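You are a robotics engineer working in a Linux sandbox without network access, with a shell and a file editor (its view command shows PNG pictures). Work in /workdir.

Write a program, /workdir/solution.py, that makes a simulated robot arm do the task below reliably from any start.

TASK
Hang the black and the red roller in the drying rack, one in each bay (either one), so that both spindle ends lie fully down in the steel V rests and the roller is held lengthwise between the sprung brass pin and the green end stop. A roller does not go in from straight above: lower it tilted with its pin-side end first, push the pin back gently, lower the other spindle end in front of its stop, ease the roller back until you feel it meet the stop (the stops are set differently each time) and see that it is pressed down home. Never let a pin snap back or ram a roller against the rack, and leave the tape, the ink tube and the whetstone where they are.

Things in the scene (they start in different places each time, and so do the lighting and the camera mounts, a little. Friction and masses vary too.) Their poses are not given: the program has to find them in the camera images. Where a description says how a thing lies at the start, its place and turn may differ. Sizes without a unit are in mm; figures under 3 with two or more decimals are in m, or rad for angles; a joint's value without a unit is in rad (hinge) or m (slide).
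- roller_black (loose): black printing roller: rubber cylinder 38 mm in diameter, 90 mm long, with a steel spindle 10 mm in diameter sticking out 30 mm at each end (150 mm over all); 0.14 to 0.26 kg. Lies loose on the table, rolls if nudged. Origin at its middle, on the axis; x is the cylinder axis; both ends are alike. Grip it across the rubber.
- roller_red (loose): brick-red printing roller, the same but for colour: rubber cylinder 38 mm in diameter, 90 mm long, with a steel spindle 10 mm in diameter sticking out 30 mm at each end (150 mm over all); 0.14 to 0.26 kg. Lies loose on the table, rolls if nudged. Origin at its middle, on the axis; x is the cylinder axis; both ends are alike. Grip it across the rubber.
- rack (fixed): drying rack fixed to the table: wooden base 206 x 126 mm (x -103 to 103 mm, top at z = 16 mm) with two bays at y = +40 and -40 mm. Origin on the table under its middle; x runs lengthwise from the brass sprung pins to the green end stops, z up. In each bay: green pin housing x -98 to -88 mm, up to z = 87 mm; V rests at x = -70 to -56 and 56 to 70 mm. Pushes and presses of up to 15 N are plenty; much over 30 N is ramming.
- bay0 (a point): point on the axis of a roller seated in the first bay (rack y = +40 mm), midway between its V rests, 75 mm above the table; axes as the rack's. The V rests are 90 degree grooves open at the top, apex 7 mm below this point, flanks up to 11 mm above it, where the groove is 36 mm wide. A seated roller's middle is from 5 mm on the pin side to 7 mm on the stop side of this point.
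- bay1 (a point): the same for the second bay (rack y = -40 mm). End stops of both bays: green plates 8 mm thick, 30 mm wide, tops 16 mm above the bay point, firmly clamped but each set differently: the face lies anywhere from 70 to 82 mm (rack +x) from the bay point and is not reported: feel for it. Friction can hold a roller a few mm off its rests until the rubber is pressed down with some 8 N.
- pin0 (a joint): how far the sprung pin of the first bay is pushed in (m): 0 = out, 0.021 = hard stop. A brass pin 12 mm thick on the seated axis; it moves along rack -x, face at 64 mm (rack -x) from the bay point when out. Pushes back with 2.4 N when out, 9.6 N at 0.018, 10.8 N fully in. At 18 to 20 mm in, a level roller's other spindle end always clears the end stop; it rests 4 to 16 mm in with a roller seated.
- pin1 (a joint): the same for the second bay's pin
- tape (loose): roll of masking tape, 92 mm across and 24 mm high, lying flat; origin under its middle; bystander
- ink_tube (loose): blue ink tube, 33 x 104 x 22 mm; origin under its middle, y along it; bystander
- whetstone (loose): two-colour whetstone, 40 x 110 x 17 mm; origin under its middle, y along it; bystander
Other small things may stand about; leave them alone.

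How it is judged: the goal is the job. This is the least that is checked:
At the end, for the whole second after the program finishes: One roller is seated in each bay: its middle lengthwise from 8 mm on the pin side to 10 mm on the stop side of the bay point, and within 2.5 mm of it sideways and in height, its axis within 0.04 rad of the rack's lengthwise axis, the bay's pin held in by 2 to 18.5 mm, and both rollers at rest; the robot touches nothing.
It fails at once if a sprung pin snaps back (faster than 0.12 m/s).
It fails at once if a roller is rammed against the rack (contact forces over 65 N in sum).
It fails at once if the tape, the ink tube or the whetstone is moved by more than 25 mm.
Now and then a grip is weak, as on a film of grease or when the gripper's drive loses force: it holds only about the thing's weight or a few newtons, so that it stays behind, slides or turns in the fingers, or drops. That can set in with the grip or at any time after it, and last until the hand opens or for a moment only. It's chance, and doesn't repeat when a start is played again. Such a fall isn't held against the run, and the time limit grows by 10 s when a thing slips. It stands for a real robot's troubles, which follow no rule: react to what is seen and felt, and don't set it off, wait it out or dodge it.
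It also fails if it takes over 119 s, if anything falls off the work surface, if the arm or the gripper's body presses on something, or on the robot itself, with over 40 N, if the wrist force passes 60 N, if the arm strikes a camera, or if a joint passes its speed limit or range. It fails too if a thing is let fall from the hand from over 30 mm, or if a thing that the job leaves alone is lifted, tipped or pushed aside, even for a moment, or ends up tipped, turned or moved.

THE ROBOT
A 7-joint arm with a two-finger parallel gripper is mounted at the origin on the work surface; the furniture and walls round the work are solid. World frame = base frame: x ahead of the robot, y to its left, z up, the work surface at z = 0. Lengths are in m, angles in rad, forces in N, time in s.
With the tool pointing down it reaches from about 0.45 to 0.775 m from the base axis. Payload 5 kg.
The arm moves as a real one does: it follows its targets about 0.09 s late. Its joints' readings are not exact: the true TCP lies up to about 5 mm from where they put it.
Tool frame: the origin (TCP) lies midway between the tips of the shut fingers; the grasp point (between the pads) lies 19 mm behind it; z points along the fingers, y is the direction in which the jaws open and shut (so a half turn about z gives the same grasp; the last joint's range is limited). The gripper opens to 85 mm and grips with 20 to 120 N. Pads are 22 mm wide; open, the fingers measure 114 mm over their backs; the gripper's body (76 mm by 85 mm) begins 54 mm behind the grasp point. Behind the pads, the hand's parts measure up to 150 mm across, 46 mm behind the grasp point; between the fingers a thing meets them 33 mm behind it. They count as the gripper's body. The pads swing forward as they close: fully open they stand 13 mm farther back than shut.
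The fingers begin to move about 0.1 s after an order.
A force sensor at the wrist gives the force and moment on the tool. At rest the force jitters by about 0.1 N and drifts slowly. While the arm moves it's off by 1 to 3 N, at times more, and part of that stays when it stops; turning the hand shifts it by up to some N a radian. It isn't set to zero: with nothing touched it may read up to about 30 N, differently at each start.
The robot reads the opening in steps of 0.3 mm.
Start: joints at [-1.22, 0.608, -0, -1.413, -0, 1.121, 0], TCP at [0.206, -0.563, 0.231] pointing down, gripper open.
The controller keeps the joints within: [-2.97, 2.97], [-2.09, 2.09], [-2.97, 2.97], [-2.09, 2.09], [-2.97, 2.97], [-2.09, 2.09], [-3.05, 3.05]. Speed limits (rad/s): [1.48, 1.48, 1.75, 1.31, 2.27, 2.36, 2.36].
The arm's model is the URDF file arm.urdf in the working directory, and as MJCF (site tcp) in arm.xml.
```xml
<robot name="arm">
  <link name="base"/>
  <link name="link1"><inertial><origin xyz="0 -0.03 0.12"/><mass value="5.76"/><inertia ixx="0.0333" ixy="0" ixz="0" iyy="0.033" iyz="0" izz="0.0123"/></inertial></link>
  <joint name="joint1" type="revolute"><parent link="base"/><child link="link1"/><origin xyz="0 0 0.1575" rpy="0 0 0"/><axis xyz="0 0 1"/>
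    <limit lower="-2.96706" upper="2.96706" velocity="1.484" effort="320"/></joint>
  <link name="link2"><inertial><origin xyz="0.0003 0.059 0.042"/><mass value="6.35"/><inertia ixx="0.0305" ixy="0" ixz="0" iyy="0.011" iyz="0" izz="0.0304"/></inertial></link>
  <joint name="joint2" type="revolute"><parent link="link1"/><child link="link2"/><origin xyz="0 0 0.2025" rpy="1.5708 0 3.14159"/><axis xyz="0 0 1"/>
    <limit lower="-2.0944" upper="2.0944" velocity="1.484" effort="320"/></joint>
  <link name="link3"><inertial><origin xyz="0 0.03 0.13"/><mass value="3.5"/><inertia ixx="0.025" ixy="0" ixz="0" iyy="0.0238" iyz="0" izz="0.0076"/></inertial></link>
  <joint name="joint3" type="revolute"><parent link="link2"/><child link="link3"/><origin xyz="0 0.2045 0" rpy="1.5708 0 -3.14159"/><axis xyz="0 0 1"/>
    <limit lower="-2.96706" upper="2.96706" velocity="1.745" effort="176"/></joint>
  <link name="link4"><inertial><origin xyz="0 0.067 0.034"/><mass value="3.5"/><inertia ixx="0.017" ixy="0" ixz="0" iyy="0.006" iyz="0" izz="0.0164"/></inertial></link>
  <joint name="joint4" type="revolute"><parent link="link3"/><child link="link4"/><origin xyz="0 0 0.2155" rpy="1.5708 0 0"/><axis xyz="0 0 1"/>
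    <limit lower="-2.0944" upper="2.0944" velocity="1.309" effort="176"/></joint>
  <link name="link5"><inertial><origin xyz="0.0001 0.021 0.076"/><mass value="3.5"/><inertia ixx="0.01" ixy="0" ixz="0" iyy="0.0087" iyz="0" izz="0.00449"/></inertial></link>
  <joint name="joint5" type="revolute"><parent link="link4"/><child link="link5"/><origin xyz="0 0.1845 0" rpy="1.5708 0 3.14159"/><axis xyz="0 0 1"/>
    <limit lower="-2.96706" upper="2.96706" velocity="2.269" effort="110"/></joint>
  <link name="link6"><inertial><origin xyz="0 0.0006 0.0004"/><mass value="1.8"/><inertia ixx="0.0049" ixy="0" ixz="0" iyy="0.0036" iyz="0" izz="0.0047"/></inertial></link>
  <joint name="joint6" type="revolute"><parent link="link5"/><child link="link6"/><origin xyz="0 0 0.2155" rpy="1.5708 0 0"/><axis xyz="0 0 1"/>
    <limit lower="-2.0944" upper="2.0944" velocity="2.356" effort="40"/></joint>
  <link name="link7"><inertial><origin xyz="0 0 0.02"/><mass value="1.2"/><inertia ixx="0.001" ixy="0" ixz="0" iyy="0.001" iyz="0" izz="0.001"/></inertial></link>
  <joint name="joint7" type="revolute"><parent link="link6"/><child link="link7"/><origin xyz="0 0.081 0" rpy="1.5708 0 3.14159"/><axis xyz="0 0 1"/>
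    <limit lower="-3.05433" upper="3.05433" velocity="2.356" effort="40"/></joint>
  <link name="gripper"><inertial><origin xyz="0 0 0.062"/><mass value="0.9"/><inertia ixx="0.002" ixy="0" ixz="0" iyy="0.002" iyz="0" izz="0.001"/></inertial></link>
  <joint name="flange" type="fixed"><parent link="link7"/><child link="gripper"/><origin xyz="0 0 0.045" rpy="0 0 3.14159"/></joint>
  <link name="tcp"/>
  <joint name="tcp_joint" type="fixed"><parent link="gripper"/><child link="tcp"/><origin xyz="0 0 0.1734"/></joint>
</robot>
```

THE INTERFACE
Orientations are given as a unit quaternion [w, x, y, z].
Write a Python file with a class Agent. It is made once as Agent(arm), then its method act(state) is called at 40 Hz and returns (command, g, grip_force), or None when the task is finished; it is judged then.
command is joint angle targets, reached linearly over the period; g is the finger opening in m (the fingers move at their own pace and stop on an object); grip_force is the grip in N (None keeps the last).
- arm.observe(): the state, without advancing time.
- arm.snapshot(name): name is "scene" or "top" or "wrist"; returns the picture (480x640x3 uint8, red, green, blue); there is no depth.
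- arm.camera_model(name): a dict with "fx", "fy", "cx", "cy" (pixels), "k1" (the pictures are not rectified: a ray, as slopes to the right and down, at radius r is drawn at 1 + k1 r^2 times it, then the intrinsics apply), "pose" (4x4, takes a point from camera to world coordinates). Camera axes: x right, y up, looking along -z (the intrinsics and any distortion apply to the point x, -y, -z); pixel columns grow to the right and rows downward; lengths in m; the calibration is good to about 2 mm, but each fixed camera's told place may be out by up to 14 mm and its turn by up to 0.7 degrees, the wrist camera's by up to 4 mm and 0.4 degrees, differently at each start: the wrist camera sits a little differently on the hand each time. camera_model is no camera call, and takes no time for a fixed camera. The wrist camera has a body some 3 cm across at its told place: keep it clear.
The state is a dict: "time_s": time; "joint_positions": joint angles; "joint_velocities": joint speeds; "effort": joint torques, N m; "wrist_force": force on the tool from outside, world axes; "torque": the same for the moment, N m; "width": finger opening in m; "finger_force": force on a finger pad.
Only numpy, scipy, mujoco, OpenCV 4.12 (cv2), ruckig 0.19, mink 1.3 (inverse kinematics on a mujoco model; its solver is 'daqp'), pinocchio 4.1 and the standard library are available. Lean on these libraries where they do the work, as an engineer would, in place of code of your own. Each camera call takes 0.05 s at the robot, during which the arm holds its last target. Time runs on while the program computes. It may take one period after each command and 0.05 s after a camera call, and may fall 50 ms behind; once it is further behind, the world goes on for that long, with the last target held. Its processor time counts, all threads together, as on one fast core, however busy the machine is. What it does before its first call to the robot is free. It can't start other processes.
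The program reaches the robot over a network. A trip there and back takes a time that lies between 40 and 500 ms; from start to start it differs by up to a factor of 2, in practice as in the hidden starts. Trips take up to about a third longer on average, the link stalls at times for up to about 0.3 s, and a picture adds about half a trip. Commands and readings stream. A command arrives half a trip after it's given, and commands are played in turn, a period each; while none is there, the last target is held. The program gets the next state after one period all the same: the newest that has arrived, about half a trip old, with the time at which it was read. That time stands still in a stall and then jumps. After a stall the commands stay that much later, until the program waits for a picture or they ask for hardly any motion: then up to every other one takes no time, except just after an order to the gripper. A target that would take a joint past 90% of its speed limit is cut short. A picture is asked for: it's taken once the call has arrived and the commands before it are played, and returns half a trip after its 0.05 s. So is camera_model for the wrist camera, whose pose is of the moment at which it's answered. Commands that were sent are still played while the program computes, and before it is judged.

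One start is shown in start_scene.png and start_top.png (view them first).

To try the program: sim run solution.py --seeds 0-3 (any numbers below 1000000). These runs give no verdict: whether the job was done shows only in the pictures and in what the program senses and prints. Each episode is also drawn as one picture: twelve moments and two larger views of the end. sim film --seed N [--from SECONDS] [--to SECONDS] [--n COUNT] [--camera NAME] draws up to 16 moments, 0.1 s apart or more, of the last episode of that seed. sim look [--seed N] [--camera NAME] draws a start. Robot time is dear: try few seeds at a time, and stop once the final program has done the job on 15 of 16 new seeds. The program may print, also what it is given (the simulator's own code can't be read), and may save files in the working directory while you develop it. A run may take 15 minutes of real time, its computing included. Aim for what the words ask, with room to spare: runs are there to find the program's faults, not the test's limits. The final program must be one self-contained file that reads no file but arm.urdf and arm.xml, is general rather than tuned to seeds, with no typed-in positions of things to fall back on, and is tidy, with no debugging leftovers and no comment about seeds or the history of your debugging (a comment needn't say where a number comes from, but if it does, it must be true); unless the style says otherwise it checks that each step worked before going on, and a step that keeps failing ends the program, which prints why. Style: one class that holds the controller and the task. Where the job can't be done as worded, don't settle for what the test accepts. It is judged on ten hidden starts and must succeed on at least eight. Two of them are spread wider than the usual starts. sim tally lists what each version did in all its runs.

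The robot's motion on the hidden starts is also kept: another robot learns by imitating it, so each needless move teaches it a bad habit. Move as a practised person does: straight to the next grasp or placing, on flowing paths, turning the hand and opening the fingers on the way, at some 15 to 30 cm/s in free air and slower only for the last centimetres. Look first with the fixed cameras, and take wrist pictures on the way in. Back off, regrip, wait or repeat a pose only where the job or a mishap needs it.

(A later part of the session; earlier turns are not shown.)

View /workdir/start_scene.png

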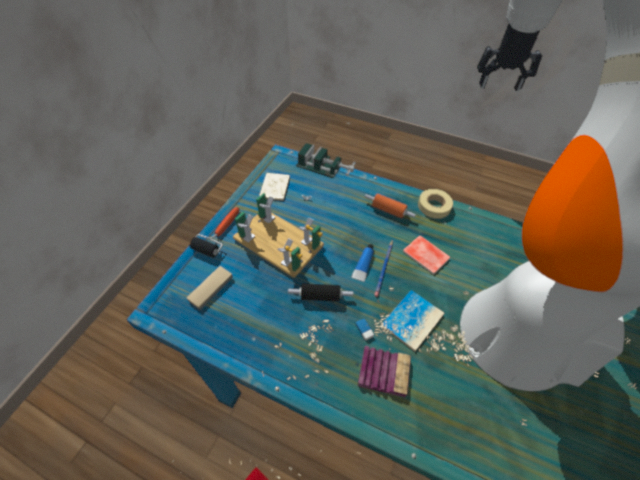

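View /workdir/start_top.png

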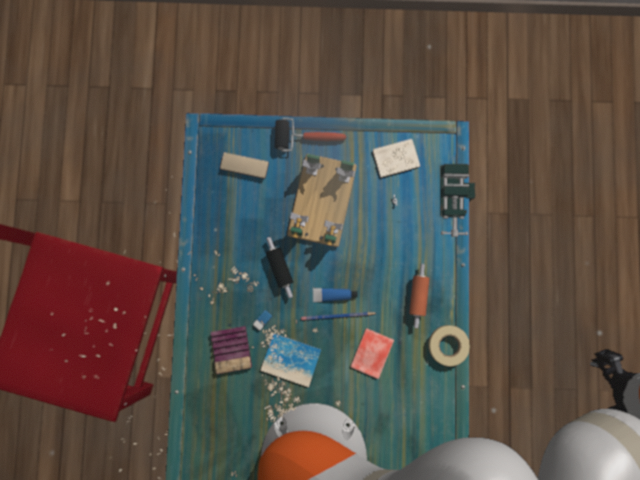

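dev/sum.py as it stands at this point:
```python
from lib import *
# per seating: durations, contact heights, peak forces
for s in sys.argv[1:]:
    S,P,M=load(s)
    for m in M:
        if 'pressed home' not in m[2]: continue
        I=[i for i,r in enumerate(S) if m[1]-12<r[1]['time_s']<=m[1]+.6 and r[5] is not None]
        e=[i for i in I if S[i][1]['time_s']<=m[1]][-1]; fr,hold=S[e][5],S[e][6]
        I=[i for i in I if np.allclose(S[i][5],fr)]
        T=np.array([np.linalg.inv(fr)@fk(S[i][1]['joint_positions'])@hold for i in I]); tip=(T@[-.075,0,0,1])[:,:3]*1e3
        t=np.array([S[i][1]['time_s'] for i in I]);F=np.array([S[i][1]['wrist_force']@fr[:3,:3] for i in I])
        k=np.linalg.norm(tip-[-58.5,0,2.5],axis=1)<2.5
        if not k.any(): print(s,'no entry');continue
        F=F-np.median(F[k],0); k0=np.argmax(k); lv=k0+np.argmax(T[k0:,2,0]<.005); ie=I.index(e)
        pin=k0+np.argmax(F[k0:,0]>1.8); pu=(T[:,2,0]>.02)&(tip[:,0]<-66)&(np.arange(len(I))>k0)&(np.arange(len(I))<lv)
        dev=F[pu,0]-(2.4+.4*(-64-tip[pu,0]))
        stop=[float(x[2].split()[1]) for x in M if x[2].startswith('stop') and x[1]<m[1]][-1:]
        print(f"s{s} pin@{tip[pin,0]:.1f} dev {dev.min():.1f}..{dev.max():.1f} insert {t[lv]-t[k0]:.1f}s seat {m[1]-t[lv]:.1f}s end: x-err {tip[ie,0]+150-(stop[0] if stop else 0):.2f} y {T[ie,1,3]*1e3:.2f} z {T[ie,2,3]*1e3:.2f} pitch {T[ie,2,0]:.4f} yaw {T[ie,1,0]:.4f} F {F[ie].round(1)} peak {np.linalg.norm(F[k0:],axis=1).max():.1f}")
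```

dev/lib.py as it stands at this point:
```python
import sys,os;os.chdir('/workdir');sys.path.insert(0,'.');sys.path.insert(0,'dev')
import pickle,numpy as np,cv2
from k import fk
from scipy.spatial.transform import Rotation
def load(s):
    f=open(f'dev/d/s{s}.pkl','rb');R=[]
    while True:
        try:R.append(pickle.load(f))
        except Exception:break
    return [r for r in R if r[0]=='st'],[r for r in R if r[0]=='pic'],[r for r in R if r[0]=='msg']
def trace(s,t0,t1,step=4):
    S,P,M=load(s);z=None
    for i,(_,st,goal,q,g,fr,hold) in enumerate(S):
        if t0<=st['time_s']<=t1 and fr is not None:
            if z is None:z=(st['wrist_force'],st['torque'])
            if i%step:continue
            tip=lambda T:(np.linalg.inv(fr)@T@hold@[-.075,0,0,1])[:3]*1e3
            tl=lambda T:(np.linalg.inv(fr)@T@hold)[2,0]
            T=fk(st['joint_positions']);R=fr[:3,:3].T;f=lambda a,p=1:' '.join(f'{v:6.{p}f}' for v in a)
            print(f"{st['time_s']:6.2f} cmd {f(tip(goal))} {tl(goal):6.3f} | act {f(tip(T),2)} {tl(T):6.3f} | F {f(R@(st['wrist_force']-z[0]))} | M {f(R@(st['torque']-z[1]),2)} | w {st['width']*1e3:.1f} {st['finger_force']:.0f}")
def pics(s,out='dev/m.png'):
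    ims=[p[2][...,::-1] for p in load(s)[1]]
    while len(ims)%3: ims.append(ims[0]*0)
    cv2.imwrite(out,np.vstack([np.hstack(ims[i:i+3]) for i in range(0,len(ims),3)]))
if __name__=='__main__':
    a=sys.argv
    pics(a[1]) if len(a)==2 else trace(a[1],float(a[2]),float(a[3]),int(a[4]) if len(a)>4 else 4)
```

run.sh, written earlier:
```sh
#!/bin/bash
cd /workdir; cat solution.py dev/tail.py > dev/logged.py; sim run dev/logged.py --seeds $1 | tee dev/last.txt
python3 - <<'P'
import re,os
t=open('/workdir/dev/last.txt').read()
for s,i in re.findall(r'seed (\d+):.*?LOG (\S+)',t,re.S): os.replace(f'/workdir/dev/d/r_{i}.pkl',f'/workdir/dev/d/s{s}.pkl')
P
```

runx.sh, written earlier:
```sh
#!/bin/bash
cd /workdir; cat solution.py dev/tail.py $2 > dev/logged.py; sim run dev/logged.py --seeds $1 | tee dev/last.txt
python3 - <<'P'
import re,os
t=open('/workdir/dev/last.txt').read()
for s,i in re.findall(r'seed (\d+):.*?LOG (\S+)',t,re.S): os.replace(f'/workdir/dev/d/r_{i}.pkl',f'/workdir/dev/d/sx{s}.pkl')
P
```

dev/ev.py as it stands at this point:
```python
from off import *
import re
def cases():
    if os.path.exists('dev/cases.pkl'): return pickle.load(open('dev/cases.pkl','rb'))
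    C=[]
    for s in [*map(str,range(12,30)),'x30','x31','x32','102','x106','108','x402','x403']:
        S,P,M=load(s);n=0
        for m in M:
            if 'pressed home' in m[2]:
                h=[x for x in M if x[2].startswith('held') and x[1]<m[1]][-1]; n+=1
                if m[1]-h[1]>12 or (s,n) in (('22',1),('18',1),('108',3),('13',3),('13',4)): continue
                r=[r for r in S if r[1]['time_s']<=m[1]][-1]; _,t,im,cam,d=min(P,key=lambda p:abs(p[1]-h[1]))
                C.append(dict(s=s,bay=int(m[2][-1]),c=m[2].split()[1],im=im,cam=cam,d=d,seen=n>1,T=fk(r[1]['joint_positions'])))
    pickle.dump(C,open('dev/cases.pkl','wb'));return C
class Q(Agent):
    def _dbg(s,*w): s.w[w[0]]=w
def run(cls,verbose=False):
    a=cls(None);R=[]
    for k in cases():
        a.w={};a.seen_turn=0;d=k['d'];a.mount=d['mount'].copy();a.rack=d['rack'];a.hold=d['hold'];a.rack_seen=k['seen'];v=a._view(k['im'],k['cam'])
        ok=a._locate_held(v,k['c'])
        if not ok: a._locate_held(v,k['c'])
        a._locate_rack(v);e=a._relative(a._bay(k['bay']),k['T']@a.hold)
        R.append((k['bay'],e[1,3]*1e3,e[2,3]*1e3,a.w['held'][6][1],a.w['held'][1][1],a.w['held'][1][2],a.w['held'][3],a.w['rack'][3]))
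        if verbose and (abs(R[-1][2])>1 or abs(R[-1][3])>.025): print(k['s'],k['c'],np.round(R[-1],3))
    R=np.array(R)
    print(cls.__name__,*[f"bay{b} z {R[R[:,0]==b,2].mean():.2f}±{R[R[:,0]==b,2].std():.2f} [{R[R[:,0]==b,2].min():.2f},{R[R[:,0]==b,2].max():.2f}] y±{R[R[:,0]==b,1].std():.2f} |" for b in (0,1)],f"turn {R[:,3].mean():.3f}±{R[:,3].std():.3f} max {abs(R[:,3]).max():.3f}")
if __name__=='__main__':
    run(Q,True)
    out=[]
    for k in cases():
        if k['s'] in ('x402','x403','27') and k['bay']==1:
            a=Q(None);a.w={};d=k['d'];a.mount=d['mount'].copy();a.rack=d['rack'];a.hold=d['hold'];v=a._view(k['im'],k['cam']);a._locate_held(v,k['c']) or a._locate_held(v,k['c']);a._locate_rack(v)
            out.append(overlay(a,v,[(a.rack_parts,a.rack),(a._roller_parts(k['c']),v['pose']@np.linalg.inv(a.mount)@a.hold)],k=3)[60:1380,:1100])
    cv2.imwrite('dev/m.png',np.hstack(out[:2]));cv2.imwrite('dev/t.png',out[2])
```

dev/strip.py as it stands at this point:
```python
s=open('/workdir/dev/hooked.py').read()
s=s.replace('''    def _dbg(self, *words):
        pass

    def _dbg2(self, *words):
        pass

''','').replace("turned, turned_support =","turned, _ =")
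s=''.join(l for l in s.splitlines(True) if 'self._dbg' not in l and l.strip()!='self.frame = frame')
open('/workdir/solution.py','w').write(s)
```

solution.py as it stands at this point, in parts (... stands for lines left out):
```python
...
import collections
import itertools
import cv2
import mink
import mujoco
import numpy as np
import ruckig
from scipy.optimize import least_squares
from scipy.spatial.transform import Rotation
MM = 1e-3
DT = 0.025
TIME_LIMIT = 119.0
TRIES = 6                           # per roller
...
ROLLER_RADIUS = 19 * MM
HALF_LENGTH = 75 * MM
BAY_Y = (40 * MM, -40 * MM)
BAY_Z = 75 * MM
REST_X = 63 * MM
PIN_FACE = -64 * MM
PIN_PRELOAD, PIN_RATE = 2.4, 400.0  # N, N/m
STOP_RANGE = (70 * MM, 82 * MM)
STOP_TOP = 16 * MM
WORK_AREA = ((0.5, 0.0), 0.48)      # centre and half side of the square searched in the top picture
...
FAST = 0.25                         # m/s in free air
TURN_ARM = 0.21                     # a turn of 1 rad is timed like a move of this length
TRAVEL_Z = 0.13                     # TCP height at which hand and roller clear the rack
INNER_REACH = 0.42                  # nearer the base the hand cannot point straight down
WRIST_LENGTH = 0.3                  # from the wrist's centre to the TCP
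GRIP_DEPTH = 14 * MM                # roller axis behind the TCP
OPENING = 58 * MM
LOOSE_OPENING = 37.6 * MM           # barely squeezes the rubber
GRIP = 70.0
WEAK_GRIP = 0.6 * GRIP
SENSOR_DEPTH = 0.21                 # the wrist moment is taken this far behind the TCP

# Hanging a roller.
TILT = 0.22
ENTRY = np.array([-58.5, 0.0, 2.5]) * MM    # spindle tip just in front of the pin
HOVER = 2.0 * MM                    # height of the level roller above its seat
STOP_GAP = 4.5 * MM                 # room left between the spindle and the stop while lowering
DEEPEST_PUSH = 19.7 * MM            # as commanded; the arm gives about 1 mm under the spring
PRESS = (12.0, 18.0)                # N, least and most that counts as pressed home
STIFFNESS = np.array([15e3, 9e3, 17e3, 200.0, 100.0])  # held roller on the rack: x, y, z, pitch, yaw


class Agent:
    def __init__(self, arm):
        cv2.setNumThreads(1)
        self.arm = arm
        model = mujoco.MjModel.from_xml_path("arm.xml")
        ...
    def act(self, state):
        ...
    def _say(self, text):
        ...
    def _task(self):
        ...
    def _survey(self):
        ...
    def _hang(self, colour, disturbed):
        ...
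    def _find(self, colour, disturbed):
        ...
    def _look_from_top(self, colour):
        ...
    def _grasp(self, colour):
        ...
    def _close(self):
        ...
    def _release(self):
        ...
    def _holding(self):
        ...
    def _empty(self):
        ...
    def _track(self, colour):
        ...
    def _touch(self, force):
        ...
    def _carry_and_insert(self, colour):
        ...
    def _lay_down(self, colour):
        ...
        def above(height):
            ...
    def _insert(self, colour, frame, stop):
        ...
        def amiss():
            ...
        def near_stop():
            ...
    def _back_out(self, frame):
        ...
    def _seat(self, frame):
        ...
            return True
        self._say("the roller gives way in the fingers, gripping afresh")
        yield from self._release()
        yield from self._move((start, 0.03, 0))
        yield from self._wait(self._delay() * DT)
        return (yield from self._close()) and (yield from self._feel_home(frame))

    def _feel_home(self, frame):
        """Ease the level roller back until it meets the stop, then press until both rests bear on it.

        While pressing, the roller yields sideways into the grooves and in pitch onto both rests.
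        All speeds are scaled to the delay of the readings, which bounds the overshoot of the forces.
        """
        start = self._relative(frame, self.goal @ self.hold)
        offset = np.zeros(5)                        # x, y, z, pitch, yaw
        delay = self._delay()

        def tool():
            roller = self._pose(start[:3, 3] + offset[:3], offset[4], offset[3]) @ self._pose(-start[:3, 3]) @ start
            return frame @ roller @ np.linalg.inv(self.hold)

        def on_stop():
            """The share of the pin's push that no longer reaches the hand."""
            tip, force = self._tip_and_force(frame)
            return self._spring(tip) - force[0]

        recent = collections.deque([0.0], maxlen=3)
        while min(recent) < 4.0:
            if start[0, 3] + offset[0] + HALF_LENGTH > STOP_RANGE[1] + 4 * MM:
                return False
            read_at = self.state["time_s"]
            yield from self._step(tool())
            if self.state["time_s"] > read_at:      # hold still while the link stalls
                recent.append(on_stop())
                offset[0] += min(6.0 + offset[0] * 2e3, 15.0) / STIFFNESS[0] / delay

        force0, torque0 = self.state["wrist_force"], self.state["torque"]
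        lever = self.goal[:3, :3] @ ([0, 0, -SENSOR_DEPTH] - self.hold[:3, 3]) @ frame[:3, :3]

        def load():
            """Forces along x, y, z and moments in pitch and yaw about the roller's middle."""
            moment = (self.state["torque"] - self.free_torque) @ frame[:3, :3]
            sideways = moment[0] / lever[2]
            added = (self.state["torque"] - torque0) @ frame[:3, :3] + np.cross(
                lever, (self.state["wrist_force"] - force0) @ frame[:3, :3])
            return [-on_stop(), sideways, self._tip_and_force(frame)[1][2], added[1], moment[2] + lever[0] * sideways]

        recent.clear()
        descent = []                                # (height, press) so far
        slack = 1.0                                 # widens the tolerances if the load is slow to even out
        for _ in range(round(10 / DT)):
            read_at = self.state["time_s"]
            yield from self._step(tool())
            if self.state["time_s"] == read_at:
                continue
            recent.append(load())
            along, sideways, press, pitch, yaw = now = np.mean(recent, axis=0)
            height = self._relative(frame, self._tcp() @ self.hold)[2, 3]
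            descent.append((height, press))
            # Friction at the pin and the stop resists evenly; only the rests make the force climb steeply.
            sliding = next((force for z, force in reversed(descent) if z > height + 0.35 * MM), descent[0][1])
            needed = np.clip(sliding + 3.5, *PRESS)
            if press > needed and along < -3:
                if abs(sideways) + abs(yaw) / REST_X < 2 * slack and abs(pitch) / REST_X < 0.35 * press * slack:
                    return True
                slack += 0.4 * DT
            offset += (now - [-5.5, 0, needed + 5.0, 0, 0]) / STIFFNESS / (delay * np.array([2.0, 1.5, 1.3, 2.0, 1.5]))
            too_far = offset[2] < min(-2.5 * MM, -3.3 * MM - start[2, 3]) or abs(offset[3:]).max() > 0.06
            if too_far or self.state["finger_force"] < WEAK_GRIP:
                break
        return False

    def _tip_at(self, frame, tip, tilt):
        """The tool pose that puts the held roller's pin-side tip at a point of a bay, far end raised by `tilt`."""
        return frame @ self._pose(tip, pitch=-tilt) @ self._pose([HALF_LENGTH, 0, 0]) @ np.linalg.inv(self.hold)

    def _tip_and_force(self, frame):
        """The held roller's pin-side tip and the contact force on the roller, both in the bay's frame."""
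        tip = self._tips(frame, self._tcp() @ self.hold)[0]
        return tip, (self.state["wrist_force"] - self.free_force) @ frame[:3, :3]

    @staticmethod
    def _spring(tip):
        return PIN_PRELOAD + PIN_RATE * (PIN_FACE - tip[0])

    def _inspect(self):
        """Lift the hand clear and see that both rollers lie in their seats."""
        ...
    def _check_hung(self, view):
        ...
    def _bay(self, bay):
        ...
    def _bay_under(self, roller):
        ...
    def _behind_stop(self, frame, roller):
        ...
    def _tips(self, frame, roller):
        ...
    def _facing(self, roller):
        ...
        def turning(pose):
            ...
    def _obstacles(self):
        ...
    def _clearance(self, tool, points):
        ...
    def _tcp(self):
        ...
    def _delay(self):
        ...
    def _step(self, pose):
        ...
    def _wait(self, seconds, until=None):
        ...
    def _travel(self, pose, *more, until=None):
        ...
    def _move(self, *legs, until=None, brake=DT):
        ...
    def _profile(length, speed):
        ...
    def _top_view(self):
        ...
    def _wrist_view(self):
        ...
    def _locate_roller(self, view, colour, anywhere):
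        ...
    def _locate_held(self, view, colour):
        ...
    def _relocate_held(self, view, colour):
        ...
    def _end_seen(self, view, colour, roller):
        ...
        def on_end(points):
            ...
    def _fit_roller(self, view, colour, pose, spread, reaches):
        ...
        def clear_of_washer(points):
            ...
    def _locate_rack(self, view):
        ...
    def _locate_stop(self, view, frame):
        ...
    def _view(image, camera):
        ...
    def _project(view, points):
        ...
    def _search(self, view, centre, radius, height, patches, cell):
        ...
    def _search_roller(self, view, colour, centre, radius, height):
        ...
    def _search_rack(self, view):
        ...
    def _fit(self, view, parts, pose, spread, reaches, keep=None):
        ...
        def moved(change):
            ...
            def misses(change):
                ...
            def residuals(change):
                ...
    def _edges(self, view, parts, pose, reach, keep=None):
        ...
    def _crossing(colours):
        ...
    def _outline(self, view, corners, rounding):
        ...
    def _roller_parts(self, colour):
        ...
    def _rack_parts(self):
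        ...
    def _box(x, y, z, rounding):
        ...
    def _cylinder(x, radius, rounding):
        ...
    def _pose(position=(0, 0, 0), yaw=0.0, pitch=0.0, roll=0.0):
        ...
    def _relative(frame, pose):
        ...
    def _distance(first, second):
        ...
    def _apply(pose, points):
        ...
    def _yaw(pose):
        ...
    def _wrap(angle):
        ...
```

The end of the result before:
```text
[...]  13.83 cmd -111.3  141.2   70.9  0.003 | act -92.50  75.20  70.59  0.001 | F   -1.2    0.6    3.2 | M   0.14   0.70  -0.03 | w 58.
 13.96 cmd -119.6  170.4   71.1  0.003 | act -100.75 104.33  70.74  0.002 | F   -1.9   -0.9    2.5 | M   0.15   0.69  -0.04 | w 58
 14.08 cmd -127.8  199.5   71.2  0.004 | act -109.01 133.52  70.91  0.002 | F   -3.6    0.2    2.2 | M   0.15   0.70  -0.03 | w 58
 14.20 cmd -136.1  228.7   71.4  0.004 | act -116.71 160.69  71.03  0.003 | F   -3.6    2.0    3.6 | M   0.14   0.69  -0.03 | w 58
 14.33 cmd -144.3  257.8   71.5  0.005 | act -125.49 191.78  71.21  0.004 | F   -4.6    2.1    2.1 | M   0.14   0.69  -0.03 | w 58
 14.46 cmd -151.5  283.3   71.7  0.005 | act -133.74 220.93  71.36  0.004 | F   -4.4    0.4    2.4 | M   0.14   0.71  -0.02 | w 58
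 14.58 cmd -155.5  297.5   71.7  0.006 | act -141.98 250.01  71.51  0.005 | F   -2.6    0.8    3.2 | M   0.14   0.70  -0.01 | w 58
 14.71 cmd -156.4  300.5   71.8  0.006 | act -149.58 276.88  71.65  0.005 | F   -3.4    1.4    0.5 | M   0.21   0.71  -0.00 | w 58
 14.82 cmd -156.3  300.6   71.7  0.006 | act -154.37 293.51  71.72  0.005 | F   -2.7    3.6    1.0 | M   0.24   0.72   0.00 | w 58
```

```bash
cd /workdir && sed -i "s/'x402','x403'\]:/'x402','403','404','405','406']:/" dev/ev.py && rm dev/cases.pkl && cat > dev/ev3.py <<'P'
from ev import *
C=cases(); print({k:C[0]['cam'][k] for k in ('fx','fy','cx','cy','k1')}, np.std([[k['cam'][n] for n in ('fx','fy','cx','cy','k1')] for k in C],0))
Y={}
a=Q(None);rows=[]
def one(k,dcx=0,dk=0,df=0,dcy=0):
    a.w={};a.seen_turn=0;d=k['d'];a.mount=d['mount'].copy();a.rack=d['rack'];a.hold=d['hold'];a.rack_seen=k['seen'];c=dict(k['cam']);c['cx']+=dcx;c['cy']+=dcy;c['k1']+=dk;c['fx']*=1+df;c['fy']*=1+df
    v=a._view(k['im'],c)
    a._locate_held(v,k['c']) or a._locate_held(v,k['c']); a._locate_rack(v);e=a._relative(a._bay(k['bay']),k['T']@a.hold)
    P,F,N=a._edges(v,a.rack_parts,a.rack,2);m=((a._project(v,a._apply(a.rack,P))-F)*N).sum(1)
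    return np.array([e[2,3]*1e3,a.w['held'][1][1],Rotation.from_matrix(a.rack[:3,:3]).as_rotvec()[0]*1e3,np.mean(np.log1p((m/.5)**2))])
for k in C:
    b=one(k)
    if not k['seen']:Y[k['s']]=b[1]
    L=[one(k,dcx=x) for x in (-4,4)];K=[one(k,dk=x) for x in (-.01,.01)]
    rows.append((k['bay'],Y[k['s']],*b,*((L[1]-L[0])/8),*((K[1]-K[0])/2)))
R=np.array(rows);np.save('dev/R.npy',R)
for b in (0,1):
    r=R[R[:,0]==b];print('bay',b,'d(z,y,roll)/dcx',r[:,6:9].mean(0).round(3),'per .01 k1',r[:,10:13].mean(0).round(3))
    for n,i in (('y',1),('roll',4),('dcost/dcx',9),('dcost/dk',13)): print('  corr z vs',n,np.corrcoef(r[:,2],r[:,i])[0,1].round(2),np.polyfit(r[:,i],r[:,2],1).round(3))
    print('  corr y vs dcost/dcx',np.corrcoef(r[:,1],r[:,9])[0,1].round(2))
P
python3 dev/ev3.py
```

```text
{'fx': 363.9359787222679, 'fy': 363.9359787222679, 'cx': 316.99318734640366, 'cy': 237.68561047132812, 'k1': -0.014530556390768766} [0. 0. 0. 0. 0.]
Traceback (most recent call last):
  File "/workdir/dev/ev3.py", line 15, in <module>
    rows.append((k['bay'],Y[k['s']],*b,*((L[1]-L[0])/8),*((K[1]-K[0])/2)))
                          ~^^^^^^^^
KeyError: '18'
```

```bash
cd /workdir && sed -i "s/Y\[k\['s'\]\],\*b/Y.get(k['s'],0),*b/" dev/ev3.py && python3 dev/ev3.py
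```

```text
{'fx': 363.9359787222679, 'fy': 363.9359787222679, 'cx': 316.99318734640366, 'cy': 237.68561047132812, 'k1': -0.014530556390768766} [0. 0. 0. 0. 0.]
bay 0 d(z,y,roll)/dcx [-0.166  0.398  2.044] per .01 k1 [ 0.682 -0.022  1.605]
  corr z vs y -0.49 [-0.116 -0.352]
  corr z vs roll -0.33 [-0.039 -0.564]
  corr z vs dcost/dcx -0.3 [-20.176  -0.512]
  corr z vs dcost/dk 0.31 [ 6.707 -0.486]
  corr y vs dcost/dcx 0.11
bay 1 d(z,y,roll)/dcx [0.069 0.395 1.594] per .01 k1 [ 1.028 -0.018 -2.111]
  corr z vs y -0.6 [-0.241  0.676]
  corr z vs roll -0.75 [-0.168  0.192]
  corr z vs dcost/dcx 0.29 [31.283  0.362]
  corr z vs dcost/dk 0.17 [3.566 0.582]
  corr y vs dcost/dcx -0.21
```

```bash
cd /workdir && cat > dev/x5.py <<'P'

_B2=Agent
class Agent(_B2):
    def _seat(s,frame):
        def rep(tag):
            yield from s._wait(.5); c=s._relative(frame,s._tcp()@s.hold); s._say(f'EXP {tag} y {c[1,3]*1e3:.2f} z {c[2,3]*1e3:.2f} yaw {c[1,0]:.4f} pitch {c[2,0]:.4f} F {((s.state["wrist_force"]-s.free_force)@frame[:3,:3]).round(1)}')
        x=s._relative(frame,s.goal@s.hold)[0,3]
        yield from s._feel_home(frame); yield from rep(0)
        for y in (1.5,-1.5):
            at=lambda y,z: frame@s._pose([x,y*1e-3,z*1e-3])@np.linalg.inv(s.hold)
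            yield from s._move((at(0,5),.005,0),(at(y,5),.005,0)); yield from s._wait(.5)
            yield from s._feel_home(frame); yield from rep(y)
        yield from s._move((at(0,4),.005,0)); yield from s._feel_home(frame); yield from rep(0)
        s.opening=OPENING; yield from s._wait(.5)
        raise RuntimeError('dev stop')
P
dev/runx.sh 404 dev/x5.py | cut -c1-190 | grep -v -e LOG -e printed -e grasp -e drawn -e "s: roller" -e "s: rack" -e "s: stop"
```

```text
seed 404: ran (39.4 s, 0.85 s of it while the program computed)
  peaks (forces smoothed over 0.04 s; joint_speed as a share of its limit): {'wrist_N': 20.94, 'joint_speed': 0.58}
      6.6 s: the red roller did not stay put in the fingers
     11.5 s: anywhere [ 0.4456 -0.1701  0.0188] [ 0.9881 -0.1539  0.    ] 112.7
     12.2 s: anywhere [ 0.4459 -0.1702  0.0187] [ 0.988  -0.1542  0.    ] 111.55
     15.9 s: held [-0.0215 -3.4443 -1.4008] [-0.0027  0.0015] 66 free [-0.0081 -3.4271 -1.5436] [-0.0041  0.0118] 69
     18.4 s: the roller feels wrong on its way in
     19.1 s: refit [([0.003, -0.0011, -0.0091], 89), ([0.003, -0.0011, -0.009], 89), ([0.003, -0.0011, -0.0087], 88), ([0.003, -0.0011, -0.0091], 89)]
     21.7 s: surplus -0.9829 1.4527
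     23.0 s: seated [-7.395   0.5902 13.3334  0.183   0.0214] [ 0.2495 -0.2765 -1.9233  0.5599  2.1735] 1.0 5.5664
     23.4 s: EXP 0 y -0.29 z 1.75 yaw 0.0021 pitch 0.0000 F [-5.2  1.2 21.7]
     28.9 s: seated [-7.5313  0.2303 12.3579  0.0366  0.0109] [ 0.2683 -0.2734 -4.6223  2.0656  3.3531] 1.0 7.3911
     29.4 s: EXP 1.5 y 1.17 z 0.89 yaw 0.0034 pitch -0.0015 F [-4.   0.4 17.4]
     33.8 s: seated [-7.7519  0.1593 12.6848  0.0044 -0.0269] [ 0.2855  0.4659 -2.8783  0.2351 -1.798 ] 1.0 6.4179
     34.3 s: EXP -1.5 y -1.09 z 2.69 yaw -0.0019 pitch 0.0003 F [-4.3  0.5 17.8]
     36.9 s: seated [-7.2609  0.5307 12.1129  0.2469  0.0231] [ 0.2936 -0.2897 -2.6704  1.2757  2.0296] 1.0 6.1481
     37.4 s: EXP 0 y -0.27 z 1.86 yaw 0.0020 pitch -0.0009 F [-4.4  1.1 18.1]
     37.9 s: giving up: dev stop
1 run
```

```bash
cd /workdir && cp dev/hooked.py dev/v_vertical.py && python3 - <<'P'
s=open('dev/hooked.py').read()
def rep(a,b):
    global s
    assert s.count(a)==1,(s.count(a),a)
    s=s.replace(a,b)
a=s.index("    def _feel_home");b=s.index("    def _tip_at")
s=s[:a]+'''    def _feel_home(self, frame):
        """Ease the level roller back until it meets the stop, then press it to the bottom of the V rests.

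        Pressed straight down, a spindle may stick partway up a flank. So the roller meets one flank
        square on and then slides down it to the other, yielding in pitch and yaw for both ends to bear.
        All speeds are scaled to the delay of the readings, which bounds the overshoot of the forces.
        """
        start = self._relative(frame, self.goal @ self.hold)
        offset = np.zeros(5)                        # toward the stop and toward either flank, pitch, yaw
        recent = collections.deque(maxlen=3)        # latest loads
        unread = collections.deque(maxlen=self._delay())    # offsets that the readings do not show yet

        def roller():
            middle = start[:3, 3] + offset[:3] @ TOWARD
            return self._pose(middle, offset[4], offset[3]) @ self._pose(-start[:3, 3]) @ start

        def step():
            """Send the present offset, and hold it while the link stalls."""
            read_at = self.state["time_s"]
            while self.state["time_s"] == read_at:
                yield from self._step(frame @ roller() @ np.linalg.inv(self.hold))
            unread.append(offset.copy())

        def on_stop():
            """The share of the pin's push that no longer reaches the hand."""
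            tip, force = self._tip_and_force(frame)
            return self._spring(tip) - force[0]

        while len(recent) < recent.maxlen or min(recent) < 4.0:
            if roller()[0, 3] + HALF_LENGTH > STOP_RANGE[1] + 4 * MM:
                return False
            offset[0] += min(6.0 + offset[0] * 2e3, 15.0) / STIFFNESS[0] / unread.maxlen
            yield from step()
            recent.append(on_stop())

        force0, torque0 = self.state["wrist_force"], self.state["torque"]
        lever = self.goal[:3, :3] @ ([0, 0, -SENSOR_DEPTH] - self.hold[:3, 3]) @ frame[:3, :3]

        def load():
            """What resists each offset; the moments are taken about the roller's middle."""
            moment = (self.state["torque"] - self.free_torque) @ frame[:3, :3]
            sideways = moment[0] / lever[2]
            added = (self.state["torque"] - torque0) @ frame[:3, :3] + np.cross(
                lever, (self.state["wrist_force"] - force0) @ frame[:3, :3])
            force = TOWARD @ [-on_stop(), sideways, self._tip_and_force(frame)[1][2]]
            return -np.array([*force, added[1], moment[2] + lever[0] * sideways])

        recent.clear()
        for flank in (1, 2):
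            way = []                                # (travel, load) toward this flank so far
            slack = 1.0                             # widens the tolerance if the ends are slow to even out
            while True:
                yield from step()
                recent.append(load())
                now = np.mean(recent, axis=0)
                travel = TOWARD[flank] @ self._relative(frame, self._tcp() @ self.hold)[:3, 3]
                way.append((travel, now[flank]))
                # Once the roller slides, friction resists evenly; only a flank adds more.
                unstuck = way[0][0] + 0.4 * MM
                sliding = next((force for at, force in reversed(way) if unstuck < at < travel - 0.35 * MM), np.inf)
                needed = np.clip(sliding + 3.5, *PRESS)
                if now[flank] > needed and now[0] > 3 and now[1] > 1.5:
                    if np.hypot(*now[3:]) / REST_X < 0.3 * needed * slack:
                        self._dbg("flank", flank, now, offset * 1e3, slack, sliding)
                        break
                    slack += 0.4 * DT
                wanted = [5.5, needed + 4, now[2], 0, 0] if flank == 1 else [5.5, 3.5, needed + 4, 0, 0]
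                offset += ((wanted - now) / STIFFNESS - (offset - unread[0])) / 8
                too_far = roller()[2, 3] < min(start[2, 3], 0) - 3.5 * MM or abs(offset[3:]).max() > 0.06
                if too_far or len(way) > 8 / DT or self.state["finger_force"] < WEAK_GRIP:
                    return False
        return True

'''+s[b:]
rep('''PRESS = (12.0, 18.0)                # N, least and most that counts as pressed home
STIFFNESS = np.array([15e3, 9e3, 17e3, 200.0, 100.0])  # held roller on the rack: x, y, z, pitch, yaw
''','''PRESS = (11.0, 16.0)                # N, least and most that counts as pressed on a flank
# Directions toward the stop and toward the flanks of a V rest; the hand's stiffness along them, in pitch and in yaw.
TOWARD = np.array([[1, 0, 0], [0, 0.5 ** 0.5, -0.5 ** 0.5], [0, -0.5 ** 0.5, -0.5 ** 0.5]])
STIFFNESS = np.array([15e3, 13e3, 13e3, 250.0, 125.0])
''')
open('dev/hooked.py','w').write(s)
P
dev/runx.sh 404 dev/x5.py | cut -c1-190 | grep -v -e LOG -e printed -e grasp -e drawn -e "s: roller" -e "s: rack" -e "s: stop"
```

```text
seed 404: ran (39.2 s, 0.27 s of it while the program computed)
  peaks (forces smoothed over 0.04 s; joint_speed as a share of its limit): {'wrist_N': 17.67, 'joint_speed': 0.58}
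      6.6 s: held [-0.5171 -3.372  -0.8796] [-0.0058  0.0029] 69 free [-0.5576 -3.2381 -1.7387] [-0.0095  0.0278] 70
     11.0 s: surplus 0.6351 1.4224
     13.7 s: flank 1 [ 7.1955 13.6035  4.7886  0.0903  0.1387] [ 0.2373  2.7627  0.     -0.4503 -0.4558] 1.0 10.0265
     14.7 s: flank 2 [ 6.0449  5.9438 16.2488  0.0535  0.0665] [ 0.0573  1.6067  1.3178 -0.8694 -1.7418] 1.0 inf
     15.1 s: EXP 0 y 0.87 z 1.49 yaw -0.0012 pitch 0.0018 F [-1.2  8.5 16.8]
     20.2 s: flank 1 [ 6.7256 11.0101  0.7114 -0.0345  0.1474] [0.3606 3.1564 0.     1.0387 1.9603] 1.0 7.3936
     22.5 s: flank 2 [ 6.4189  4.723  12.5772 -0.0341  0.1424] [ 0.1659  2.1045  3.3318  1.5804 -0.2929] 1.0 8.9762
     23.0 s: EXP 1.5 y 1.12 z 1.58 yaw -0.0000 pitch -0.0008 F [-1.2  5.9 13. ]
     29.9 s: flank 1 [ 6.9738 13.2322  1.3825  0.0222  0.0754] [ 0.3302  5.4573  0.      1.4176 -1.0579] 1.0 9.6496
     30.9 s: flank 2 [ 6.2971  5.8184 16.0604 -0.0039  0.076 ] [ 0.0767  4.2074  1.5947  1.387  -2.3306] 1.0 inf
     31.4 s: EXP -1.5 y 0.96 z 1.45 yaw -0.0019 pitch -0.0004 F [-1.5  7.8 16.8]
     35.4 s: flank 1 [ 6.6126 11.1253  1.1046 -0.1697  0.1138] [0.3437 3.4809 0.     2.871  0.2319] 1.0 7.5158
     36.7 s: flank 2 [ 6.1588  4.6884 16.2216 -0.1795  0.1903] [ 0.0596  2.3708  1.947   4.5994 -1.6568] 1.0 13.0151
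     37.2 s: EXP 0 y 0.98 z 1.47 yaw -0.0012 pitch -0.0037 F [-1.3  8.5 16.3]
     37.7 s: giving up: dev stop
1 run
```

```bash
cd /workdir && python3 - <<'P'
s=open('dev/hooked.py').read()
def rep(a,b):
    global s
    assert s.count(a)==1,(s.count(a),a)
    s=s.replace(a,b)
rep("now[0] > 3 and now[1] > 1.5","now[0] > 2.5 and now[1] > 0.5")
rep("[5.5, needed + 4, now[2], 0, 0] if flank == 1 else [5.5, 3.5, needed + 4, 0, 0]","[4.5, needed + 4, now[2], 0, 0] if flank == 1 else [4.5, 2.0, needed + 4, 0, 0]")
rep("PRESS = (11.0, 16.0)","PRESS = (11.0, 17.0)")
open('dev/hooked.py','w').write(s)
P
dev/run.sh 405-409 | cut -c1-150 | sed 's/(forces smoothed.*limit)//' | grep -v -e LOG -e printed -e "grasp 0.01 -1.0" -e drawn -e "s: roller" -e "s: rack" -e "s: stop" -e "s: held"; python3 dev/sum.py 405 406 407 408 409;  python3 dev/lib.py 405 23.5 29 5 | cut -c1-130
```

```text
seed 405: ran (35.92 s, 0.48 s of it while the program computed)
  peaks : {'wrist_N': 18.78, 'joint_speed': 0.57}
     11.0 s: surplus 0.8324 1.9391
     14.2 s: flank 1 [ 6.2621 11.4438  2.4963  0.0808  0.1214] [ 1.1181  2.88    0.     -1.1945 -0.8687] 1.0 6.1115
     15.2 s: flank 2 [ 5.4281  5.2091 14.898   0.0722  0.0595] [ 0.9609  1.8493  1.8229 -1.8623 -1.134 ] 1.0 11.0441
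     15.2 s: the red roller is pressed home in bay 1
     25.7 s: surplus 0.5967 1.9241
     30.5 s: flank 1 [ 5.7531 14.5999  1.5679 -0.0028  0.1233] [0.3153 4.8823 0.     2.0567 2.0064] 1.0 11.0892
     32.8 s: flank 2 [ 5.2221  3.7302 11.9711 -0.0209  0.0045] [ 0.2876  3.6237  3.222   2.0731 -2.3529] 1.0 8.074
     32.8 s: the black roller is pressed home in bay 0
     34.5 s: check black [-0.9058  0.0798 -0.0582] [ 0.0052 -0.0233] 84 -0.0772 0.0616
     34.5 s: check red [ 6.8209 -0.3267 -1.4914] [-0.0005 -0.0172] 84 -1.5153 -0.1869
     34.5 s: both rollers are seated
seed 406: ran (38.81 s, 0.46 s of it while the program computed)
  peaks : {'wrist_N': 18.5, 'joint_speed': 0.52}
     11.5 s: surplus 0.9525 1.7942
     15.1 s: flank 1 [ 5.9726 12.2616  2.0086  0.0223  0.097 ] [ 0.7507  2.4775  0.      0.0885 -1.1023] 1.0 8.4744
     16.6 s: flank 2 [ 5.7249  4.5474 17.2305  0.0123  0.1828] [ 0.5312  1.1684  1.9695 -0.0349 -3.5904] 1.0 inf
     16.6 s: the red roller is pressed home in bay 1
     27.9 s: surplus 0.6287 1.7184
     32.7 s: flank 1 [ 5.4207 11.2218  1.3787 -0.1041  0.1286] [-0.1955  4.4072  0.      2.559   5.304 ] 1.0 7.6944
     35.6 s: flank 2 [ 5.5647  3.328  12.1715 -0.1449 -0.0127] [-0.266   3.5314  3.2786  4.1182  1.7091] 1.0 8.4619
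     35.6 s: the black roller is pressed home in bay 0
     37.3 s: check black [-0.672   0.3323 -0.7594] [ 0.0044 -0.0228] 88 -0.8202 0.1198
     37.3 s: check red [ 5.1612 -0.3155 -2.0048] [-0.0006 -0.017 ] 86 -2.0254 -0.1279
     37.3 s: both rollers are seated
seed 407: ran (36.5 s, 0.54 s of it while the program computed)
  peaks : {'wrist_N': 16.46, 'joint_speed': 0.38}
     10.7 s: surplus 0.6468 1.7315
     15.3 s: flank 1 [ 6.0324 11.0319  1.872  -0.047   0.0112] [0.6552 3.5865 0.     0.8909 0.5606] 1.0 5.3291
     17.1 s: flank 2 [ 5.9751  5.8719 11.5764 -0.0727  0.111 ] [0.5955 2.6692 2.3422 1.7033 0.553 ] 1.0 6.9436
     17.1 s: the red roller is pressed home in bay 1
     27.9 s: surplus 0.2668 1.4314
     31.3 s: flank 1 [ 6.4108 11.6335  1.844  -0.1743 -0.1081] [-0.0516  4.5773  0.      2.4338  3.3127] 1.01 4.8848
     33.4 s: flank 2 [ 5.9892  4.4869 11.1994 -0.1664 -0.117 ] [-0.1869  3.541   3.2624  5.237   3.3875] 1.0 5.9371
     33.4 s: the black roller is pressed home in bay 0
     35.0 s: check black [ 5.8066  0.3294 -0.2238] [ 0.0055 -0.0266] 89 -0.3059 0.255
     35.0 s: check red [ 6.4298 -0.0522  0.4531] [-0.0019 -0.0215] 94 0.4475 -0.0884
     35.0 s: both rollers are seated
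seed 408: ran (39.28 s, 0.76 s of it while the program computed)
  peaks : {'wrist_N': 15.76, 'joint_speed': 0.36}
      5.8 s: the black roller did not stay put in the fingers
      7.1 s: anywhere [ 0.474  -0.1895  0.0188] [ 0.9289 -0.3704  0.    ] 111.55
     15.2 s: surplus 0.7381 1.6245
     18.0 s: flank 1 [ 5.906  11.4038  1.4073  0.0919 -0.117 ] [ 0.7217  2.7355  0.     -0.9989  0.8735] 1.0 6.4983
     19.4 s: flank 2 [ 5.722   5.0208 11.3175  0.0142  0.0934] [ 0.5745  1.7274  2.538  -1.7469  0.0923] 1.0 5.3321
     19.4 s: the black roller is pressed home in bay 1
     30.4 s: surplus 0.3194 1.5675
     33.6 s: flank 1 [ 5.2945 11.152   0.5433 -0.0185  0.1043] [-0.7202  3.9086  0.     -0.3955  5.4231] 1.0 7.6311
     36.2 s: flank 2 [ 6.0044  3.9917 13.2775  0.0061 -0.0177] [-0.8946  3.0715  3.7466  0.0199  0.8868] 1.0 9.6336
     36.2 s: the red roller is pressed home in bay 0
     37.8 s: check black [ 5.4734 -0.2921 -0.722 ] [0.0034 0.0091] 95 -0.7411 -0.2395
     37.8 s: check red [-3.343  -0.0153  0.341 ] [ 0.0015 -0.0141] 90 0.3313 0.0823
     37.8 s: both rollers are seated
seed 409: ran (37.92 s, 0.48 s of it while the program computed)
  peaks : {'wrist_N': 15.62, 'joint_speed': 0.49}
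     11.6 s: surplus 0.8702 1.6441
     15.5 s: flank 1 [ 5.6557 11.0454  0.5889  0.113   0.1201] [ 0.6922  3.2107  0.     -1.4394 -0.8077] 1.0 7.3843
     17.1 s: flank 2 [ 5.1963  4.2972 12.6847  0.1477 -0.1189] [ 0.5332  2.0158  2.2663 -2.7093 -0.7299] 1.0 8.6834
     17.1 s: the black roller is pressed home in bay 1
     27.6 s: surplus 0.499 1.5383
     32.5 s: flank 1 [ 6.1943 14.1014  1.6075  0.1453  0.082 ] [ 0.0039  4.57    0.     -0.7385  0.3745] 1.0 10.484
     34.6 s: flank 2 [ 4.8968  3.7476 11.9228  0.1032 -0.0423] [-0.0802  3.2503  2.6124 -2.3308 -1.6979] 1.0 8.3618
     34.6 s: the red roller is pressed home in bay 0
     36.4 s: check black [ 1.3876 -0.3342 -1.0375] [-0.0009 -0.004 ] 83 -1.0631 -0.2405
     36.4 s: check red [-2.5719  0.2832 -0.122 ] [ 0.0051 -0.0283] 86 -0.1935 0.2401
     36.4 s: both rollers are seated
5 run
s405 pin@-63.1 dev -0.8..1.0 insert 2.4s seat 4.4s end: x-err 0.80 y 0.65 z 0.82 pitch 0.0022 yaw -0.0005 F [-1.8  6.4 15. ] peak 21.5
s405 pin@-63.7 dev -1.2..0.6 insert 2.8s seat 7.4s end: x-err 0.43 y 0.83 z -1.43 pitch -0.0007 yaw -0.0020 F [ 1.7  5.5 12. ] peak 18.0
s406 pin@-62.9 dev -1.2..1.3 insert 2.5s seat 5.3s end: x-err 0.58 y 0.31 z 1.31 pitch 0.0009 yaw -0.0023 F [-1.2  8.4 15.7] peak 20.2
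s406 pin@-64.0 dev -0.9..1.0 insert 2.8s seat 7.9s end: x-err -0.18 y 0.81 z -1.41 pitch -0.0027 yaw 0.0018 F [ 1.7  6.  11.1] peak 14.1
s407 pin@-63.4 dev -1.0..1.2 insert 2.6s seat 6.5s end: x-err 0.41 y 0.68 z -0.37 pitch -0.0012 yaw 0.0013 F [-2.2  4.3 13.5] peak 15.2
s407 pin@-64.9 dev -1.6..0.7 insert 2.5s seat 5.7s end: x-err -0.35 y 0.74 z -1.53 pitch -0.0045 yaw 0.0033 F [-1.2  4.8 11.3] peak 14.8
s408 pin@-63.6 dev -0.9..1.0 insert 2.5s seat 4.5s end: x-err 0.43 y -0.00 z 0.37 pitch 0.0023 yaw 0.0007 F [-1.5  4.2 12.1] peak 15.3
s408 pin@-65.1 dev -1.3..0.3 insert 2.9s seat 6.1s end: x-err -0.64 y 0.35 z -1.30 pitch 0.0017 yaw 0.0011 F [ 2.6  5.9 12.5] peak 14.5
s409 pin@-63.2 dev -1.0..0.9 insert 2.7s seat 5.7s end: x-err 0.58 y 0.46 z 0.41 pitch 0.0033 yaw -0.0009 F [ 0.8  5.3 12.5] peak 16.6
s409 pin@-64.1 dev -0.5..1.2 insert 2.9s seat 7.2s end: x-err 0.12 y 1.02 z -0.69 pitch 0.0036 yaw -0.0016 F [ 3.1  5.8 11.3] peak 17.4
 23.50 cmd  -79.5   -0.0    3.0  0.218 | act -70.95   0.02   3.09  0.219 | F    0.0    0.0    0.0 | M   0.00   0.00   0.00 | w 36.
 23.69 cmd  -80.4   -0.0    3.0  0.218 | act -74.72   0.01   3.14  0.220 | F    0.9   -0.6    0.3 | M   0.03  -0.30  -0.00 | w 36.
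 23.82 cmd  -80.4   -0.0    3.0  0.218 | act -76.73   0.04   3.13  0.220 | F    1.8   -0.8    0.1 | M   0.03  -0.48  -0.01 | w 36.
 23.93 cmd  -80.5   -0.0    3.0  0.207 | act -78.62   0.05   3.18  0.220 | F    3.3   -0.5    0.6 | M   0.05  -0.63  -0.00 | w 36.
 24.07 cmd  -80.7   -0.0    3.0  0.185 | act -79.47   0.02   3.18  0.220 | F    3.3   -0.5    0.6 | M   0.05  -0.69  -0.01 | w 36.
 24.19 cmd  -80.9   -0.0    3.0  0.161 | act -79.61   0.03   3.19  0.216 | F    3.1   -0.4    1.1 | M   0.05  -0.72   0.00 | w 36.
 24.31 cmd  -81.1   -0.0    3.0  0.138 | act -79.78  -0.03   3.17  0.200 | F    3.4   -1.6    0.6 | M  -0.07  -0.76   0.01 | w 36.
 24.44 cmd  -81.2   -0.0    3.0  0.114 | act -79.94  -0.03   3.17  0.176 | F    2.4   -1.4    0.0 | M  -0.14  -0.81   0.04 | w 36.
 24.57 cmd  -81.2   -0.0    3.0  0.091 | act -80.10  -0.01   3.14  0.153 | F    3.2   -2.1    0.2 | M  -0.20  -0.85   0.05 | w 36.
 24.68 cmd  -81.2   -0.0    3.0  0.067 | act -80.22  -0.04   3.14  0.132 | F    4.0   -1.8    0.5 | M  -0.24  -0.90   0.08 | w 36.
 24.80 cmd  -81.2   -0.0    3.0  0.044 | act -80.32  -0.06   3.11  0.109 | F    3.3   -2.5   -0.1 | M  -0.30  -0.94   0.11 | w 36.
 24.94 cmd  -81.2   -0.0    3.0  0.020 | act -80.35  -0.08   3.10  0.082 | F    3.4   -2.5   -0.8 | M  -0.36  -1.00   0.13 | w 36.
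 25.07 cmd  -81.1    0.0    3.0  0.003 | act -80.37  -0.09   3.10  0.059 | F    3.7   -2.4    0.3 | M  -0.41  -1.03   0.16 | w 36.
 25.19 cmd  -80.8   -0.0    3.0  0.000 | act -80.34  -0.11   3.07  0.035 | F    4.0   -2.6   -1.2 | M  -0.48  -1.04   0.20 | w 36.
 25.32 cmd  -79.6   -0.0    3.0  0.000 | act -80.29  -0.13   3.02  0.013 | F    3.7   -2.9   -0.9 | M  -0.51  -1.02   0.22 | w 36.
 25.44 cmd  -77.9   -0.0    3.0  0.000 | act -80.15  -0.14   3.01  0.004 | F    3.0   -3.6   -1.2 | M  -0.52  -1.03   0.25 | w 36.
 25.57 cmd  -77.0   -0.0    3.0  0.000 | act -79.43  -0.17   3.03  0.002 | F    3.1   -4.0   -0.9 | M  -0.54  -0.95   0.25 | w 36.
 25.70 cmd  -76.9   -0.0    3.0  0.000 | act -77.91  -0.13   3.02  0.002 | F    2.2   -3.5   -0.6 | M  -0.57  -0.83   0.26 | w 36.
 25.82 cmd  -76.8   -0.0    3.0  0.000 | act -76.74  -0.15   2.99  0.002 | F    2.0   -3.3   -0.8 | M  -0.59  -0.75   0.26 | w 36.
 25.94 cmd  -76.6   -0.0    3.0  0.000 | act -76.35  -0.16   3.00  0.002 | F    1.5   -3.1   -0.6 | M  -0.58  -0.71   0.27 | w 36.
 26.07 cmd  -76.4   -0.0    3.0  0.000 | act -76.27  -0.16   3.01  0.002 | F    0.1   -3.3    0.3 | M  -0.59  -0.44   0.27 | w 36.
 26.19 cmd  -76.3   -0.0    3.0  0.000 | act -76.24  -0.18   3.02  0.001 | F   -1.3   -3.3    1.2 | M  -0.59  -0.16   0.27 | w 36.
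 26.32 cmd  -76.2    0.1    2.9  0.000 | act -76.19  -0.16   3.03  0.001 | F   -3.0   -3.4    2.4 | M  -0.59   0.19   0.27 | w 36.
 26.44 cmd  -76.4    0.5    2.5  0.000 | act -76.16  -0.17   3.03  0.000 | F   -4.6   -3.4    3.6 | M  -0.58   0.52   0.25 | w 36.
 26.57 cmd  -76.4    0.6    2.3  0.000 | act -76.10  -0.12   3.03  0.000 | F   -5.9   -3.8    5.8 | M  -0.69   0.78   0.25 | w 36.
 26.68 cmd  -76.4    0.6    2.3 -0.000 | act -76.12   0.06   2.76  0.001 | F   -4.8   -5.5    6.5 | M  -1.06   0.55   0.27 | w 36.
 26.81 cmd  -76.4    0.8    2.1 -0.000 | act -76.12   0.20   2.50  0.001 | F   -3.6   -5.9    5.6 | M  -1.13   0.39   0.25 | w 36.
 26.93 cmd  -76.5    1.0    1.9 -0.000 | act -76.14   0.25   2.43  0.001 | F   -3.8   -5.9    5.8 | M  -1.15   0.41   0.22 | w 36.
 27.05 cmd  -76.5    1.0    1.9 -0.000 | act -76.11   0.33   2.36  0.001 | F   -3.8   -5.7    5.2 | M  -1.12   0.38   0.19 | w 36.
 27.19 cmd  -76.5    1.1    1.8 -0.000 | act -76.14   0.54   2.10  0.001 | F   -3.3   -6.0    4.9 | M  -1.15   0.32   0.20 | w 36.
 27.32 cmd  -76.5    1.2    1.7 -0.000 | act -76.15   0.66   1.99  0.001 | F   -3.0   -6.0    4.9 | M  -1.20   0.27   0.22 | w 36.
 27.44 cmd  -76.5    1.3    1.6 -0.000 | act -76.16   0.67   1.94  0.001 | F   -2.9   -6.0    4.6 | M  -1.15   0.25   0.25 | w 36.
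 27.57 cmd  -76.5    1.3    1.5 -0.000 | act -76.13   0.78   1.82  0.001 | F   -3.1   -5.8    4.4 | M  -1.12   0.21   0.20 | w 36.
 27.69 cmd  -76.5    1.4    1.4 -0.000 | act -76.15   0.89   1.71  0.001 | F   -2.8   -5.7    4.4 | M  -1.11   0.20   0.20 | w 36.
 27.81 cmd  -76.5    1.5    1.3 -0.000 | act -76.16   0.94   1.62  0.001 | F   -2.9   -6.0    4.8 | M  -1.16   0.20   0.26 | w 36.
 27.94 cmd  -76.5    1.6    1.2 -0.000 | act -76.15   1.02   1.55  0.001 | F   -2.7   -5.8    4.4 | M  -1.10   0.18   0.18 | w 36.
 28.06 cmd  -76.5    1.7    1.1 -0.000 | act -76.18   1.10   1.42  0.001 | F   -2.6   -6.0    4.9 | M  -1.17   0.20   0.28 | w 36.
 28.19 cmd  -76.5    1.7    1.0 -0.001 | act -76.14   1.21   1.34  0.001 | F   -2.2   -5.9    4.8 | M  -1.14   0.18   0.24 | w 36.
 28.31 cmd  -76.5    1.8    0.9 -0.001 | act -76.14   1.27   1.26  0.001 | F   -2.3   -5.9    4.3 | M  -1.08   0.17   0.20 | w 36.
 28.44 cmd  -76.5    1.9    0.8 -0.001 | act -76.15   1.37   1.16  0.000 | F   -2.5   -5.9    4.5 | M  -1.10   0.19   0.22 | w 36.
 28.57 cmd  -76.5    2.0    0.7 -0.001 | act -76.12   1.46   1.07  0.000 | F   -2.5   -5.9    4.7 | M  -1.10   0.20   0.22 | w 36.
 28.68 cmd  -76.5    2.1    0.7 -0.001 | act -76.17   1.52   0.97  0.000 | F   -2.3   -5.7    4.3 | M  -1.07   0.18   0.19 | w 36.
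 28.82 cmd  -76.5    2.2    0.6 -0.001 | act -76.14   1.62   0.89  0.000 | F   -2.4   -5.7    4.8 | M  -1.08   0.20   0.21 | w 36.
 28.93 cmd  -76.5    2.3    0.5 -0.001 | act -76.15   1.71   0.78  0.000 | F   -2.2   -5.8    4.8 | M  -1.09   0.20   0.22 | w 36.
```

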